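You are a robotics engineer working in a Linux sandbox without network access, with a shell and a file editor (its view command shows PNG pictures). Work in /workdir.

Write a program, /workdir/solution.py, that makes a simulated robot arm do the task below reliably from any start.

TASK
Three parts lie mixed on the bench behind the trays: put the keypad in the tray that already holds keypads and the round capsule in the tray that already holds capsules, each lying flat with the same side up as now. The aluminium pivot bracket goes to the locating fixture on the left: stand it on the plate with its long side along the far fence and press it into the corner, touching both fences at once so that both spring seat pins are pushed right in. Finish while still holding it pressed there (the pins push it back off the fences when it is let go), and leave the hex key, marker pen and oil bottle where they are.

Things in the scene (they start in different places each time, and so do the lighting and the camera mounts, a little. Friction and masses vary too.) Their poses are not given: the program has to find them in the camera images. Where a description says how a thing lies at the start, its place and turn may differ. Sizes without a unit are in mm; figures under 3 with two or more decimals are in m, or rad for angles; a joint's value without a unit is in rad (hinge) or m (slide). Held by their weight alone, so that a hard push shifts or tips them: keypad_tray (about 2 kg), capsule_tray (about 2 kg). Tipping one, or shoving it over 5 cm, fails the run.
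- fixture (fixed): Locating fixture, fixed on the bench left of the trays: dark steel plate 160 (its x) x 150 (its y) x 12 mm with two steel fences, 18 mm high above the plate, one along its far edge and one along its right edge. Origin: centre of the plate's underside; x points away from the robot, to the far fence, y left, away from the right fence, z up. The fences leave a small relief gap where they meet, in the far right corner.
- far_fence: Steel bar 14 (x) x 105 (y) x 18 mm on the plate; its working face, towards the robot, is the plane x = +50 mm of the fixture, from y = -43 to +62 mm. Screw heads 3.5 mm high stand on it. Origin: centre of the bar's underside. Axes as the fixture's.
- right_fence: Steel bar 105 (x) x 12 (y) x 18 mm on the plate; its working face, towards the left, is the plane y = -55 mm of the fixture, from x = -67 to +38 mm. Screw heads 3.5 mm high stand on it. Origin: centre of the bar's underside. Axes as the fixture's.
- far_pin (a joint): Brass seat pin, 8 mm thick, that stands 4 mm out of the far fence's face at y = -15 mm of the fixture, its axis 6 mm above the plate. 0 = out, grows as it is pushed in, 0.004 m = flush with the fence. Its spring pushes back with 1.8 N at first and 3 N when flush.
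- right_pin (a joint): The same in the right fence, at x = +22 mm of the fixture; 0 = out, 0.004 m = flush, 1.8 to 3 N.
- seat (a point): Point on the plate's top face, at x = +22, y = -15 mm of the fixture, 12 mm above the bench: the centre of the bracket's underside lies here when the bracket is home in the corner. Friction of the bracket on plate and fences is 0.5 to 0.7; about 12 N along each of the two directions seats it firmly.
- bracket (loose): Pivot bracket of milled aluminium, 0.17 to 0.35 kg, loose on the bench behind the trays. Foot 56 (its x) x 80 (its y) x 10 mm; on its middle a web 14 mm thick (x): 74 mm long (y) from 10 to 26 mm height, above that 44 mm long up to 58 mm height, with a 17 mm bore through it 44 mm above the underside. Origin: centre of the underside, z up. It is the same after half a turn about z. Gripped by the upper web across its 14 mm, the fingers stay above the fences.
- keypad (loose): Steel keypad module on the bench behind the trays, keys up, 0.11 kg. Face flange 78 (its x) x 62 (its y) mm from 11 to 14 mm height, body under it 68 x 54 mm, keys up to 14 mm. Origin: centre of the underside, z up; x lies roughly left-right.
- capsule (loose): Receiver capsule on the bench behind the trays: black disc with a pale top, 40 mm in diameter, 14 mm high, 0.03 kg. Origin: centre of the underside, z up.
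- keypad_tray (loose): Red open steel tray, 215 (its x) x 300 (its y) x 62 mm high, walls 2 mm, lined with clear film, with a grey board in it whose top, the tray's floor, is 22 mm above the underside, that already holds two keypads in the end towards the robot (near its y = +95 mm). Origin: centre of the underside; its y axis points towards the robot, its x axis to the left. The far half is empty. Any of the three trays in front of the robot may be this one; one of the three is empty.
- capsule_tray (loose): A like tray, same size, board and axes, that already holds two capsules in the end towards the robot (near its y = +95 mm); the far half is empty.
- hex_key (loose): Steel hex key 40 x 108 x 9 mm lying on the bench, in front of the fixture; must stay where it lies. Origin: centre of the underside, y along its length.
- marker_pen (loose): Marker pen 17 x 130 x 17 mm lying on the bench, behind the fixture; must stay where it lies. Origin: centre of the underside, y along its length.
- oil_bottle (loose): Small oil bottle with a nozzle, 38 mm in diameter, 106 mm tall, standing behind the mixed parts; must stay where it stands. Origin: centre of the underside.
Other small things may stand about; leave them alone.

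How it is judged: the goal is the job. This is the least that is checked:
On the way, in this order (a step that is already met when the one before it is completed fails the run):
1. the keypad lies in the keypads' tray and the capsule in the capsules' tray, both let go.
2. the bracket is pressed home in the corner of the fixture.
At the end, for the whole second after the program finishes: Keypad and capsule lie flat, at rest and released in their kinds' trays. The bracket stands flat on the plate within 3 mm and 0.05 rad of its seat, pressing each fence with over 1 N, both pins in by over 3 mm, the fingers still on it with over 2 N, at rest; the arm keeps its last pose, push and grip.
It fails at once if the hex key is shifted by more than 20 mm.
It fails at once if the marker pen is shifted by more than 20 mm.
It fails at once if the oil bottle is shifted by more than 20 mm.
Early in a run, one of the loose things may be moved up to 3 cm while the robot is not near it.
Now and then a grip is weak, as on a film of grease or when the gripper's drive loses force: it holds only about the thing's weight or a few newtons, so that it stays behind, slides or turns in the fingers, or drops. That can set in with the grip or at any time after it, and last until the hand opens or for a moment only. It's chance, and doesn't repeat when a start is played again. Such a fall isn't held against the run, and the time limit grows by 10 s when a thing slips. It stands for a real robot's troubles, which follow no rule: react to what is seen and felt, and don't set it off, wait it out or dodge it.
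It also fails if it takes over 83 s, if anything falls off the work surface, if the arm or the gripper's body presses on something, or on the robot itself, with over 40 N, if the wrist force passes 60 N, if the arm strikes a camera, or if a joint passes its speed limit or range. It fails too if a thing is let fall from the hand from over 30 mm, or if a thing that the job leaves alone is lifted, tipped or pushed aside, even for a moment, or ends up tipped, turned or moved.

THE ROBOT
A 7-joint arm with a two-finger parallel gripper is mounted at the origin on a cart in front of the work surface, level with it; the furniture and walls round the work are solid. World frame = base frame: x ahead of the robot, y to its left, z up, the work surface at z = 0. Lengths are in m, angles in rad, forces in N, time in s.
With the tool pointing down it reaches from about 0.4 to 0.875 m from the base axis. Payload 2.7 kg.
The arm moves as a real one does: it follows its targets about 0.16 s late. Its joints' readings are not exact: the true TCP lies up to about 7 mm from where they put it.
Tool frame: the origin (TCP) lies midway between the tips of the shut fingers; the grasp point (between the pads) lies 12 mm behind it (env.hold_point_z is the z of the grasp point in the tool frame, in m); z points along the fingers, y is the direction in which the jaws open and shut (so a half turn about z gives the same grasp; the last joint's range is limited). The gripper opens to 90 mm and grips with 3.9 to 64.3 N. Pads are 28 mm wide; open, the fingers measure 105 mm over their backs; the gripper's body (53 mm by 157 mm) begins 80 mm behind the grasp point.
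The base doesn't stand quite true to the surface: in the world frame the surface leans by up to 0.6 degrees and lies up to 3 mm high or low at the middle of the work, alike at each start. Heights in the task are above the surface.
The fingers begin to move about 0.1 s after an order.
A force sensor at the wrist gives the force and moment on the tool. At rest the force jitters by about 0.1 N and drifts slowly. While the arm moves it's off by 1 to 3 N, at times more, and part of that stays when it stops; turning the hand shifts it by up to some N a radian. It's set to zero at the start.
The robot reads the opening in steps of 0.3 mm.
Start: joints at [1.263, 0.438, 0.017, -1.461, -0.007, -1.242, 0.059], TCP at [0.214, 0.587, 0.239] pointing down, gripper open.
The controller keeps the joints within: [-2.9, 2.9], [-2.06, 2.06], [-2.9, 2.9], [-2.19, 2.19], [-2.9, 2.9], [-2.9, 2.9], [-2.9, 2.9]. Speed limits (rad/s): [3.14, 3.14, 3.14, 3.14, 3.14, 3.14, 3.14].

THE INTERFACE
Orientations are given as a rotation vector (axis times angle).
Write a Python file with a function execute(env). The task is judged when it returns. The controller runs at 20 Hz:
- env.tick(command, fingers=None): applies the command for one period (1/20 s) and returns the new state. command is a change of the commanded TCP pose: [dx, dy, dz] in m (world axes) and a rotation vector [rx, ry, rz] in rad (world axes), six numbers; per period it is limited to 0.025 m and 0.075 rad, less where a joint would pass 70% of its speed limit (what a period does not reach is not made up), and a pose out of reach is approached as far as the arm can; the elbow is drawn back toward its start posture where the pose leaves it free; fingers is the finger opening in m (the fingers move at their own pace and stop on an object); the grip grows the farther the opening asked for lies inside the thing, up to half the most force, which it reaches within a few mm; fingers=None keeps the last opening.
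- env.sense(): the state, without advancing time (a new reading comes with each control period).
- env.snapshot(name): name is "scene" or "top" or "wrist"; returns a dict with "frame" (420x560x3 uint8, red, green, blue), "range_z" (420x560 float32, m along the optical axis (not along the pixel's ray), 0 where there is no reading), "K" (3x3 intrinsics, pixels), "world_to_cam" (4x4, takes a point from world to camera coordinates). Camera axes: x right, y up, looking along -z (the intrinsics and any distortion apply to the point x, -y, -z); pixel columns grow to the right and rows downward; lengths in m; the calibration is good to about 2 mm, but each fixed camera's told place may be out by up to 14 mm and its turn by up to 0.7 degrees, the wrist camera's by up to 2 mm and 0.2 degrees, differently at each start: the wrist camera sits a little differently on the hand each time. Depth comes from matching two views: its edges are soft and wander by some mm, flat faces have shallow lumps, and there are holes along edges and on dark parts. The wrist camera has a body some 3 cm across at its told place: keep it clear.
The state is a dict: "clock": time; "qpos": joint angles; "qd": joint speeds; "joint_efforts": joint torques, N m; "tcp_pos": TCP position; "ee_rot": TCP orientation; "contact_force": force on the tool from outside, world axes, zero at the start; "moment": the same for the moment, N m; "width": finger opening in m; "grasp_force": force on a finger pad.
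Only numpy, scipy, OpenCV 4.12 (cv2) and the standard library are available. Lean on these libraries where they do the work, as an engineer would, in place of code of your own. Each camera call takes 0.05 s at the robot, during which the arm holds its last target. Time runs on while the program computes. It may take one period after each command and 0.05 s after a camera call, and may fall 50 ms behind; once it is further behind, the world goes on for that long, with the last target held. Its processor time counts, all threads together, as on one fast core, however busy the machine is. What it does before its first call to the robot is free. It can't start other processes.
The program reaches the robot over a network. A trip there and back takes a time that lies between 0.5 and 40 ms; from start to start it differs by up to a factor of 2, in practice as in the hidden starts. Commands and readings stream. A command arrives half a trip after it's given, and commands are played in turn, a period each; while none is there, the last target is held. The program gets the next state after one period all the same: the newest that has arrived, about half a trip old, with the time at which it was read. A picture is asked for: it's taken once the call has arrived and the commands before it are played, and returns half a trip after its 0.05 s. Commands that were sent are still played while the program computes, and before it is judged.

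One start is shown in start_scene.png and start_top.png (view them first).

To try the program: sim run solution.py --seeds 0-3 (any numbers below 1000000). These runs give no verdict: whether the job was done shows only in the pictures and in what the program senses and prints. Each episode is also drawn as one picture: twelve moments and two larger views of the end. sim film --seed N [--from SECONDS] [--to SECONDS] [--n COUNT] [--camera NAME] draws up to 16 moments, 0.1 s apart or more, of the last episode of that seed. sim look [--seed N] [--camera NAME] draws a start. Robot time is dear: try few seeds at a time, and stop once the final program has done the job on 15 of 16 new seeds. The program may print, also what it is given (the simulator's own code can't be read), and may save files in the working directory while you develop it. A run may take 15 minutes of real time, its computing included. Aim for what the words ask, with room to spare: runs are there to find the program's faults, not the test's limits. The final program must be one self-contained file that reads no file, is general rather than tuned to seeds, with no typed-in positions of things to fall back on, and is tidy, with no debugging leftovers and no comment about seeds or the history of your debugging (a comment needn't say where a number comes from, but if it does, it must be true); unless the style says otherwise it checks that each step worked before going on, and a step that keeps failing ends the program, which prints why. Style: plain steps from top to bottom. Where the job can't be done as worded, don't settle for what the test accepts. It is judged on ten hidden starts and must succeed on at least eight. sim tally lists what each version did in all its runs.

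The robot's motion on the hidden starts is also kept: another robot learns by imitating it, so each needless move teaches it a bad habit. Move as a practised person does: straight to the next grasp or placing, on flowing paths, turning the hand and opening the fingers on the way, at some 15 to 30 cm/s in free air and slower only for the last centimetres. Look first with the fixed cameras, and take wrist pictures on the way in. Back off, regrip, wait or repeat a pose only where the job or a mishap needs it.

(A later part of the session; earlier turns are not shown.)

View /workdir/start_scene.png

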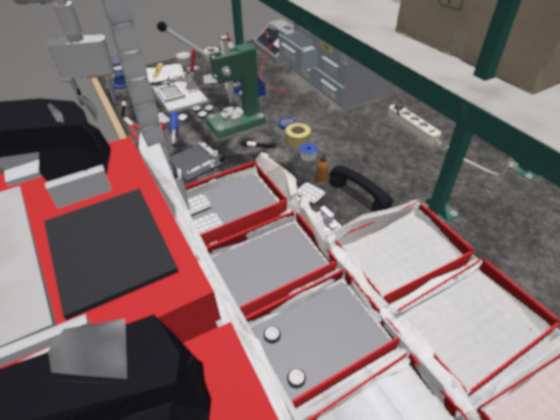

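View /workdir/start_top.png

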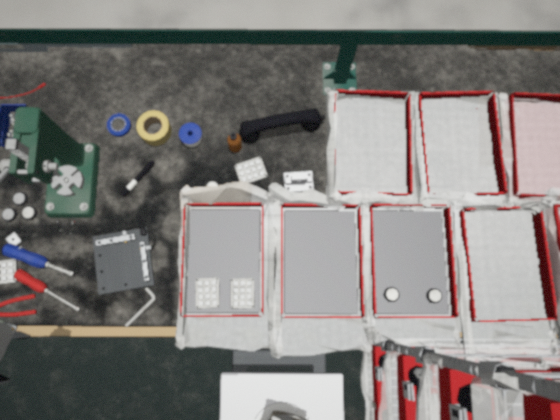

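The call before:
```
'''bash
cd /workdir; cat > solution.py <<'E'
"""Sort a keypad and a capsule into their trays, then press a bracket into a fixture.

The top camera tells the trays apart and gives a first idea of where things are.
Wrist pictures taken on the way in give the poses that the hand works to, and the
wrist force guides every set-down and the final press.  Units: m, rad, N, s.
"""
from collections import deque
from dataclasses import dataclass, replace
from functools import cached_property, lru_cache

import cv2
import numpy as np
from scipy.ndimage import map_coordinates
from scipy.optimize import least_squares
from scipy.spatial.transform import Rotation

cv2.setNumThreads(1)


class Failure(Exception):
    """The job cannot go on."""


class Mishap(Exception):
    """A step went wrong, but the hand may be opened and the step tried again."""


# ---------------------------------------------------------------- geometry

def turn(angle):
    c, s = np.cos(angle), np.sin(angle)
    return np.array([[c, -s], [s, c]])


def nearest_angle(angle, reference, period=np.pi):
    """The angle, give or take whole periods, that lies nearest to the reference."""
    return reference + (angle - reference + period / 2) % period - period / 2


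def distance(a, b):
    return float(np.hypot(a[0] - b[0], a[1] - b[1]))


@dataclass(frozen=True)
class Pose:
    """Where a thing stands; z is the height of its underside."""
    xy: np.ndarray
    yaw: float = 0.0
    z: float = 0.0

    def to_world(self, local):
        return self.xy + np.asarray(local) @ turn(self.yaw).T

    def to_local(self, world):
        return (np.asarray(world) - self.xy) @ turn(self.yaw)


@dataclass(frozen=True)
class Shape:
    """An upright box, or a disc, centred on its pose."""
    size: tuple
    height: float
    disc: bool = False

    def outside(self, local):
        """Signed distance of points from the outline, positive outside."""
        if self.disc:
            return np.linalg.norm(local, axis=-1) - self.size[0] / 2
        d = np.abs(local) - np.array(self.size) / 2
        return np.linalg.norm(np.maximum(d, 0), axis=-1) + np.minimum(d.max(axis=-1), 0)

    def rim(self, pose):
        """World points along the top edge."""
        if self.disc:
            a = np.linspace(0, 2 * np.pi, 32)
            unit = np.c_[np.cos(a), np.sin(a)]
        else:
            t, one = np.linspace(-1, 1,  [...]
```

```text
seed 3: ran (30.74 s)
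  peaks (forces smoothed over 0.04 s; joint_speed as a share of its limit): {'wrist_N': 32.6, 'joint_speed': 0.24}
  printed:
    Done: keypad and capsule are in their trays, the bracket is held pressed home.
    run file 0
seed 3 drawn, picture: /workdir/pics/film_39_3.png
1 run
  0.00    fixture score 0.67
  0.00    find keypad support 0.0 score 0.66 [0.675 0.219]
  0.00      -> [0.6705 0.2151] -0.231 0.0144
  0.00    find capsule support 0.0 score 0.89 [ 0.711 -0.099]
  0.00      -> [ 0.7088 -0.0991] 0.0 0.0135
  0.00    find bracket support 0.0 score 0.42 [0.663 0.024]
  0.00 trays [array([0.408, 0.138]), array([ 0.45 , -0.108]), array([ 0.444, -0.348])] {'keypad': 0, 'capsule': 2}
  2.01   picture [0.532 0.33  0.215]
  2.01    fixture score 0.86
  2.01      -> [0.5282 0.376 ] 0.1869 0.1845 0.0106 2731
  2.01 pick keypad
  2.34   picture [0.587 0.288 0.206]
  2.34    find keypad support 0.0 score 0.59 [0.679 0.231]
  2.34      -> [0.6788 0.2272] -0.141 0.0104
  2.34    grasp Grasp(pose=Pose(xy=array([0.67875511, 0.22724034]), yaw=np.float64(1.4299239292249233), z=0.012355973722181121), width=0.062, opening=0.082, room=np.float64(0.049482295636937096))
  2.73   picture [0.648 0.247 0.173]
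  2.73    find keypad support 0.0 score 0.98 [0.682 0.227]
  2.73      -> [0.68   0.2286] -0.132 0.0102
  2.73    grasp Grasp(pose=Pose(xy=array([0.67999823, 0.22855327]), yaw=np.float64(1.4385657380336916), z=0.012247719702641066), width=0.062, opening=0.082, room=np.float64(0.0473355015531648))
  4.11    grip 0.0614 32.1 [0.6805 0.229  0.0135] [-1.2  0.1  2.9]
  5.76   picture [0.492 0.16  0.156]
  5.76    tray score 0.58 [0.421 0.143] [ 8. -8.]
  6.85    set down 3.3 [-0.36381385  0.20523405 -1.75903997] [-5.2  0.6 29.5]
  7.60   picture [0.472 0.142 0.078]
  7.60    find keypad support 0.022 score 1.00 [0.479 0.143]
  7.60      -> [0.4771 0.1419] -0.12 0.028
  7.60 pick capsule
  8.83   picture [ 0.637 -0.016  0.164]
  8.83    find capsule support 0.0 score 0.29 [ 0.711 -0.08 ]
  8.83    grasp Grasp(pose=Pose(xy=array([ 0.7138372 , -0.08602642]), yaw=np.float64(1.4385657380336916), z=0.012054743383895953), width=0.04, opening=0.06, room=np.float64(0.06550387249891777))
  9.27   picture [ 0.698 -0.074  0.16 ]
  9.27    find capsule support 0.0 score 0.99 [ 0.714 -0.086]
  9.27      -> [ 0.7143 -0.0848] 0.0 0.0087
  9.27    grasp Grasp(pose=Pose(xy=array([ 0.71434645, -0.08481652]), yaw=np.float64(1.4385657380336916), z=0.010722091111097365), width=0.04, opening=0.06, room=np.float64(0.06506744075962367))
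 10.65    grip 0.039 32.2 [ 0.7148 -0.0845  0.0119] [-1.4  0.4  1.8]
 12.65   picture [ 0.524 -0.312  0.156]
 12.65    tray score 0.70 [ 0.441 -0.351] [ -8. -16.]
 13.64    set down 6.6 [-0.63397954 -0.38838157 -1.05844879] [-2.9  2.1 20.8]
 14.34   picture [ 0.492 -0.348  0.068]
 14.34    find capsule support 0.022 score 1.00 [ 0.496 -0.354]
 14.34      -> [ 0.4975 -0.3546] 0.0 0.0263
 16.68   picture [0.686 0.128 0.197]
 16.68    find bracket support 0.0 score 0.41 [0.672 0.039]
 17.31   picture [0.722 0.189 0.192]
 17.31    find bracket support 0.0 score 0.10 [0.6   0.201]
 17.69   picture [0.718 0.122 0.189]
 17.69    find bracket support 0.0 score 0.49 [0.675 0.036]
 17.69      -> [0.669  0.0309] -0.109 0.0097
 17.69 pick bracket
 18.13   picture [0.702 0.047 0.174]
 18.13    find bracket support 0.0 score 0.71 [0.672 0.034]
 18.13      -> [0.671  0.0299] -0.138 0.0093
 18.13    tray score 0.21 [ 0.451 -0.103] [-4. -8.]
 18.13    grasp Grasp(pose=Pose(xy=array([0.67101648, 0.02985292]), yaw=np.float64(1.43253570346008), z=0.03026812127696521), width=0.014, opening=0.034, room=np.float64(0.03895081895245507))
 19.47    grip 0.014 32.1 [0.6714 0.0305 0.0315] [-0.8  0.4  1.1]
 21.32   picture [0.575 0.278 0.183]
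 21.32    fixture score 0.80
 21.32      -> [0.5285 0.3753] 0.1845 0.1832 0.0102 1983
 21.32    held [0.     0.0248 0.0195]
 22.95    set down -2.0 [-0.40768234  0.03134643 -3.24491492] [-2.7 -0.6 11. ]
 22.95     push [ 2.3 -0.2 14.3] [-8.1 -9.3] 45.1 [0.07 0.36 0.02] 0.0008 32.1 0.014
 23.00     push [ 2.  -0.3 15.1] [-7.8 -9.3] 45.1 [0.07 0.4  0.02] 0.0007 32.1 0.014
 23.05     push [ 0.6  0.2 12.9] [-7.8 -9.3] 45.1 [0.21 0.11 0.  ] 0.0008 32.1 0.014
 23.10     push [-1.2  1.1 10.8] [-7.8 -9.3] 45.1 [ 0.41 -0.23 -0.01] 0.0009 32.1 0.014
 23.15     push [-1.5  1.  10. ] [-7.9 -9.3] 45.1 [ 0.43 -0.26 -0.01] 0.001 32.1 0.014
 23.20     push [-1.6  1.4  9.7] [-8.  -9.2] 45.1 [ 0.45 -0.27 -0.  ] 0.0011 32.1 0.014
 23.25     push [-1.4  1.6  9.1] [-8.1 -9.1] 45.1 [ 0.46 -0.25 -0.  ] 0.0012 32.1 0.014
 23.30     push [-0.5  0.9  4.7] [-8.1 -9.1] 45.1 [ 0.26 -0.04  0.01] 0.0012 32.1 0.014
 23.35     push [0.3 0.7 5.9] [-8.  -9.1] 45.1 [0.24 0.07 0.01] 0.0011 32.1 0.014
 23.40     push [0.3 0.2 3.9] [-7.8 -9. ] 45.2 [0.17 0.09 0.02] 0.001 32.1 0.014
 23.45     push [0.4 0.6 3. ] [-7.4 -8.9] 45.2 [0.12 0.08 0.02] 0.0008 32.1 0.014
 23.50     push [0.1 0.1 2. ] [-6.8 -8.8] 45.3 [0.09 0.06 0.02] 0.0005 32.1 0.014
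 23.55     push [0.1 0.3 1.9] [-6.1 -8.7] 45.3 [0.07 0.05 0.01] 0.0003 32.1 0.014
 23.60     push [0.1 0.1 1. ] [-5.5 -8.7] 45.3 [0.04 0.04 0.01] 0.0001 32.1 0.014
 23.65     push [2.  0.1 2.8] [-5.5 -8.7] 45.3 [-0.03  0.44  0.01] -0.0002 32.1 0.014
 23.70     push [ 2.6 -0.1  2.4] [-5.2 -8.7] 45.4 [-0.1   0.49 -0.  ] -0.0002 32.1 0.014
 23.75     push [ 2.4 -0.1  2. ] [-4.7 -8.8] 45.4 [-0.11  0.52 -0.  ] -0.0001 32.1 0.014
 23.80     push [2.7 0.2 1.5] [-4.2 -8.9] 45.4 [-0.14  0.54 -0.01] -0.0001 32.1 0.014
 23.85     push [2.9 0.2 1.4] [-3.7 -8.9] 45.4 [-0.15  0.57 -0.01] -0.0001 32.1 0.014
 23.90     push [2.8 0.1 1.5] [-3.3 -9. ] 45.4 [-0.17  0.6  -0.02] -0.0001 32.1 0.014
 23.95     push [3.1 0.2 1.4] [-2.9 -9. ] 45.4 [-0.18  0.62 -0.01] -0.0001 32.1 0.014
 24.00     push [ 3.1 -0.1  0.9] [-2.5 -9. ] 45.4 [-0.19  0.64 -0.01] -0.0001 32.1 0.014
 24.05     push [ 2.8 -0.2  1. ] [-2.1 -9.1] 45.4 [-0.21  0.67 -0.02] -0.0001 32.1 0.014
 24.10     push [ 3.1 -0.1  0.8] [-1.8 -9.1] 45.4 [-0.21  0.69 -0.02] -0.0001 32.1 0.014
 24.15     push [ 4.5 -0.2  1.4] [-1.5 -9.1] 45.4 [-0.25  0.92  0.01] 0.0 32.1 0.014
 24.20     push [ 5.4 -0.5  2.6] [-1.5 -9.1] 45.4 [-0.33  1.12  0.01] 0.0001 32.1 0.014
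 24.25     push [ 6.4 -0.5  3.7] [-1.5 -9.1] 45.4 [-0.39  1.33  0.02] 0.0001 32.1 0.014
 24.30     push [ 7.3 -0.6  4.7] [-1.5 -9.1] 45.4 [-0.43  1.48  0.02] 0.0001 32.1 0.014
 24.35     push [ 7.7 -0.7  5.3] [-1.5 -9.1] 45.4 [-0.46  1.6   0.01] 0.0001 32.1 0.014
 24.40     push [ 8.3 -0.8  5.8] [-1.5 -9.1] 45.4 [-0.49  1.67  0.02] 0.0001 32.1 0.014
 24.40     push [ 8.3 -0.8  5.8] [-1.5 -9.1] 45.4 [-0.49  1.67  0.02] 0.0001 32.1 0.014
 24.45     push [ 8.5 -1.1  5.9] [-1.4 -9.1] 45.4 [-0.5   1.72  0.01] 0.0001 32.1 0.014
 24.50     push [ 8.5 -0.9  5.9] [-1.4 -9.1] 45.4 [-0.5   1.75  0.02] 0.0001 32.1 0.014
 24.55     push [ 8.3 -0.5  5.3] [-1.4 -9.1] 45.4 [-0.41  1.71  0.01] 0.0002 32.1 0.014
 24.60     push [7.2 0.4 4.4] [-1.4 -9.1] 45.4 [-0.19  1.53  0.01] 0.0004 32.1 0.014
 24.65     push [6.2 1.2 3.4] [-1.4 -9.1] 45.4 [ 0.02  1.4  -0.01] 0.0006 32.1 0.014
 24.70     push [5.6 1.6 2.8] [-1.5 -9. ] 45.4 [ 0.18  1.28 -0.02] 0.0009 32.1 0.014
 24.75     push [5.8 1.8 2.6] [-1.5 -8.9] 45.4 [ 0.19  1.3  -0.03] 0.0012 32.1 0.014
 24.80     push [6.3 1.8 2.5] [-1.5 -8.6] 45.4 [ 0.18  1.38 -0.04] 0.0015 32.1 0.014
 24.85     push [6.5 2.  2.5] [-1.4 -8.4] 45.4 [ 0.18  1.48 -0.05] 0.0018 32.1 0.014
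 24.90     push [6.9 2.1 3. ] [-1.4 -8.2] 45.4 [ 0.17  1.56 -0.06] 0.0021 32.1 0.014
 24.95     push [7.3 2.2 3.3] [-1.4 -8. ] 45.4 [ 0.17  1.64 -0.07] 0.0025 32.1 0.014
 25.00     push [7.6 2.6 3.3] [-1.4 -7.9] 45.4 [ 0.16  1.72 -0.08] 0.0029 32.1 0.014
 25.05     push [7.7 2.9 3.6] [-1.4 -7.7] 45.4 [ 0.16  1.81 -0.08] 0.0032 32.1 0.014
 25.10     push [8.3 2.9 3.8] [-1.4 -7.5] 45.4 [ 0.15  1.89 -0.09] 0.0036 32.1 0.014
 25.15     push [8.5 2.8 4. ] [-1.5 -7.3] 45.4 [ 0.14  1.97 -0.1 ] 0.004 32.1 0.014
 25.20     push [9.1 3.  4.3] [-1.4 -7.1] 45.5 [ 0.14  2.06 -0.11] 0.0044 32.1 0.014
 25.25     push [9.1 3.  4.3] [-1.5 -7. ] 45.5 [ 0.12  2.13 -0.12] 0.0047 32.1 0.014
 25.30     push [9.7 2.9 4.7] [-1.5 -6.8] 45.5 [ 0.12  2.21 -0.12] 0.0051 32.1 0.014
 25.35     push [9.7 3.4 4.5] [-1.5 -6.7] 45.5 [ 0.22  2.22 -0.13] 0.0054 32.1 0.014
 25.40     push [9.5 4.1 4.7] [-1.5 -6.7] 45.5 [ 0.34  2.2  -0.14] 0.0058 32.1 0.014
 25.45     push [9.5 4.6 5. ] [-1.5 -6.6] 45.5 [ 0.42  2.2  -0.14] 0.0063 32.1 0.014
 25.50     push [9.7 4.6 5. ] [-1.5 -6.5] 45.5 [ 0.45  2.24 -0.12] 0.0068 32.1 0.014
 25.55     push [8.8 5.1 6.5] [-1.5 -6.3] 45.4 [ 0.51  2.06 -0.11] 0.0074 32.1 0.014
 25.60     push [9.  5.1 8.7] [-1.6 -5.9] 45.4 [ 0.6   2.04 -0.11] 0.008 32.1 0.014
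 25.65     push [ 9.   5.3 10.4] [-1.6 -5.7] 45.4 [ 0.65  2.03 -0.11] 0.0084 32.1 0.014
 25.70     push [10.3  5.7 13.5] [-1.6 -5.6] 45.4 [ 0.71  2.23 -0.13] 0.0087 32.1 0.014
 25.75     push [10.5  6.4 15.3] [-1.6 -5.5] 45.3 [ 0.75  2.27 -0.13] 0.0091 32.1 0.014
 25.80     push [10.6  6.6 17.1] [-1.7 -5.4] 45.3 [ 0.78  2.3  -0.13] 0.0095 32.1 0.014
 25.85     push [ 9.8  6.1 14.8] [-1.7 -5.2] 45.3 [ 0.76  2.18 -0.12] 0.01 32.1 0.014
 25.90     push [ 9.   5.9 13.7] [-1.7 -4.8] 45.3 [ 0.77  1.96 -0.1 ] 0.0106 32.1 0.014
 25.95     push [ 7.8  5.6 10.9] [-1.7 -4.3] 45.3 [ 0.77  1.76 -0.08] 0.011 32.1 0.014
 26.00     push [7.2 6.  9.2] [-1.7 -3.7] 45.3 [ 0.79  1.62 -0.06] 0.0112 32.1 0.014
 26.05     push [6.6 5.5 7.8] [-1.7 -3. ] 45.3 [ 0.81  1.5  -0.04] 0.011 32.1 0.014
 26.10     push [5.9 7.7 6.8] [-1.7 -2.9] 45.4 [ 1.2   1.49 -0.11] 0.0104 32.1 0.014
 26.15     push [5.3 8.3 6.1] [-1.7 -2.8] 45.4 [ 1.35  1.43 -0.13] 0.0105 32.1 0.014
 26.20     push [5.2 8.8 5.5] [-1.7 -2.8] 45.4 [ 1.51  1.42 -0.14] 0.0107 32.1 0.014
 26.25     push [5.2 9.3 5.2] [-1.7 -2.8] 45.5 [ 1.65  1.43 -0.16] 0.0108 32.1 0.014
 26.30     push [5.3 9.8 4.9] [-1.7 -2.8] 45.5 [ 1.76  1.48 -0.17] 0.0109 32.1 0.014
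 26.35     push [ 5.4 10.3  5. ] [-1.7 -2.7] 45.5 [ 1.86  1.51 -0.19] 0.011 32.1 0.014
 26.40     push [ 5.4 10.6  5.3] [-1.7 -2.7] 45.5 [ 1.95  1.53 -0.22] 0.0111 32.1 0.014
 26.45     push [ 5.3 11.2  5.5] [-1.7 -2.7] 45.6 [ 2.06  1.55 -0.22] 0.0113 32.1 0.014
 26.50     push [ 5.4 11.6  5.7] [-1.7 -2.7] 45.6 [ 2.15  1.57 -0.25] 0.0114 32.1 0.014
 26.55     push [ 5.4 11.9  5.9] [-1.7 -2.7] 45.6 [ 2.23  1.56 -0.26] 0.0115 32.1 0.014
 26.60     push [ 5.2 12.3  6.3] [-1.7 -2.7] 45.6 [ 2.31  1.57 -0.28] 0.0117 32.1 0.014
 26.65     push [ 5.3 12.6  6.3] [-1.7 -2.7] 45.6 [ 2.38  1.57 -0.29] 0.0118 32.1 0.014
 26.70     push [ 5.2 13.1  6.7] [-1.7 -2.7] 45.6 [ 2.45  1.57 -0.31] 0.0119 32.2 0.014
 26.75     push [ 5.  13.2  6.9] [-1.7 -2.6] 45.6 [ 2.51  1.55 -0.32] 0.012 32.2 0.014
 26.80     push [ 4.9 13.5  7. ] [-1.7 -2.6] 45.6 [ 2.58  1.55 -0.32] 0.0121 32.2 0.014
 26.85     push [ 4.9 13.8  7.2] [-1.7 -2.6] 45.6 [ 2.64  1.54 -0.34] 0.0122 32.2 0.014
 26.90     push [ 4.9 14.   7.4] [-1.7 -2.6] 45.6 [ 2.7   1.52 -0.34] 0.0123 32.2 0.014
 26.95     push [ 4.6 14.2  7.6] [-1.7 -2.6] 45.6 [ 2.76  1.53 -0.35] 0.0124 32.2 0.014
 27.00     push [ 4.6 14.3  7.8] [-1.7 -2.6] 45.6 [ 2.8   1.51 -0.36] 0.0125 32.2 0.014
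 27.05     push [ 4.5 14.6  7.9] [-1.7 -2.6] 45.6 [ 2.86  1.49 -0.37] 0.0125 32.2 0.014
 27.10     push [ 4.5 14.9  8. ] [-1.7 -2.6] 45.6 [ 2.89  1.48 -0.38] 0.0126 32.2 0.014
 27.15     push [ 4.3 15.   8. ] [-1.7 -2.6] 45.6 [ 2.94  1.48 -0.39] 0.0127 32.2 0.014
 27.20     push [ 4.4 15.1  8.1] [-1.7 -2.6] 45.6 [ 2.98  1.46 -0.39] 0.0127 32.2 0.014
 27.25     push [ 4.6 15.1  7.7] [-1.7 -2.6] 45.7 [ 2.95  1.51 -0.4 ] 0.0128 32.2 0.014
 27.30     push [ 6.2 14.4  6.6] [-1.7 -2.6] 45.7 [ 2.78  1.79 -0.39] 0.0126 32.2 0.014
 27.35     push [ 6.5 14.3  6.3] [-1.7 -2.6] 45.7 [ 2.76  1.89 -0.39] 0.0126 32.2 0.014
 27.40     push [ 7.1 14.   5.6] [-1.7 -2.6] 45.7 [ 2.68  2.02 -0.39] 0.0125 32.2 0.014
 27.45     push [ 7.7 13.9  5. ] [-1.6 -2.6] 45.7 [ 2.66  2.11 -0.39] 0.0124 32.2 0.014
 27.45     push [ 7.7 13.9  5. ] [-1.6 -2.6] 45.7 [ 2.66  2.11 -0.39] 0.0124 32.2 0.014
 27.50     push [ 8.1 13.8  4.6] [-1.6 -2.6] 45.7 [ 2.64  2.19 -0.39] 0.0124 32.2 0.014
 27.55     push [ 8.5 13.8  4.5] [-1.6 -2.6] 45.7 [ 2.62  2.26 -0.4 ] 0.0123 32.2 0.014
 27.60     push [ 7.5 13.6  2.5] [-1.6 -2.5] 45.8 [ 2.72  2.14 -0.4 ] 0.0124 32.2 0.014
 27.65     push [ 7.5 13.4  0.7] [-1.6 -2.5] 45.8 [ 2.76  2.13 -0.4 ] 0.0124 32.2 0.014
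 27.70     push [ 7.3 12.9 -0.5] [-1.6 -2.5] 45.9 [ 2.74  2.14 -0.38] 0.0126 32.2 0.014
 27.75     push [ 7.7 13.5 -1.6] [-1.5 -2.5] 46.0 [ 2.83  2.26 -0.37] 0.0127 32.2 0.014
 27.80     push [ 8.2 13.6 -2.4] [-1.5 -2.4] 46.1 [ 2.88  2.37 -0.35] 0.0126 32.2 0.014
 27.85     push [ 8.9 13.2 -1.6] [-1.4 -2.2] 46.3 [ 2.77  2.54 -0.35] 0.0126 32.2 0.014
 27.90     push [ 9.5 13.2 -1.8] [-1.3 -2.1] 46.5 [ 2.73  2.72 -0.38] 0.0126 32.2 0.014
 27.95     push [ 9.6 12.8 -3. ] [-1.3 -2.1] 46.5 [ 2.69  2.74 -0.37] 0.0123 32.2 0.014
 28.00     push [10.4 13.  -2.7] [-1.2 -1.9] 46.7 [ 2.73  2.93 -0.38] 0.0124 32.2 0.014
 28.05     push [11.2 13.3 -2.6] [-1.2 -1.8] 46.8 [ 2.7   3.1  -0.39] 0.0125 32.2 0.014
 28.10     push [11.1 12.6 -3.3] [-1.2 -1.8] 46.8 [ 2.56  3.08 -0.39] 0.0123 32.2 0.014
 28.15     push [12.1 13.2 -0.6] [-1.2 -1.8] 46.9 [ 2.57  3.29 -0.37] 0.0123 32.2 0.014
 28.20     push [13.1 12.9  0.8] [-1.1 -1.8] 46.9 [ 2.46  3.44 -0.38] 0.0124 32.2 0.014
 28.25     push [13.8 12.7  2. ] [-1.1 -1.8] 46.8 [ 2.41  3.6  -0.4 ] 0.0124 32.2 0.014
 28.30     push [14.5 13.   3.1] [-1.1 -1.8] 46.8 [ 2.35  3.71 -0.41] 0.0125 32.2 0.014
 28.35     push [14.7 12.8  4. ] [-1.1 -1.8] 46.8 [ 2.31  3.79 -0.41] 0.0126 32.2 0.014
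 28.40     push [14.9 12.8  4.3] [-1.1 -1.8] 46.8 [ 2.29  3.84 -0.43] 0.0127 32.2 0.014
 28.45     push [14.8 12.9  4.3] [-1.1 -1.8] 46.8 [ 2.28  3.82 -0.43] 0.0129 32.2 0.014
 28.50     push [14.8 12.9  4.4] [-1.1 -1.8] 46.8 [ 2.28  3.82 -0.44] 0.013 32.2 0.014
 28.55     push [14.8 13.   4.5] [-1.1 -1.8] 46.8 [ 2.27  3.8  -0.44] 0.0131 32.2 0.014
 28.60     push [14.8 12.8  4.7] [-1.1 -1.8] 46.8 [ 2.26  3.8  -0.45] 0.0132 32.2 0.014
 28.65     push [15.  13.5  4.7] [-1.1 -1.8] 46.8 [ 2.41  3.87 -0.46] 0.0132 32.2 0.014
 28.70     push [14.5 14.8  4.8] [-1.1 -1.8] 46.8 [ 2.63  3.83 -0.43] 0.0128 32.2 0.014
 28.75     push [14.2 14.9  4.8] [-1.1 -1.8] 46.8 [ 2.69  3.8  -0.43] 0.0128 32.2 0.014
 28.75   picture [0.551 0.366 0.047]
 28.75    held [0.1064 0.0244 0.1767]
```

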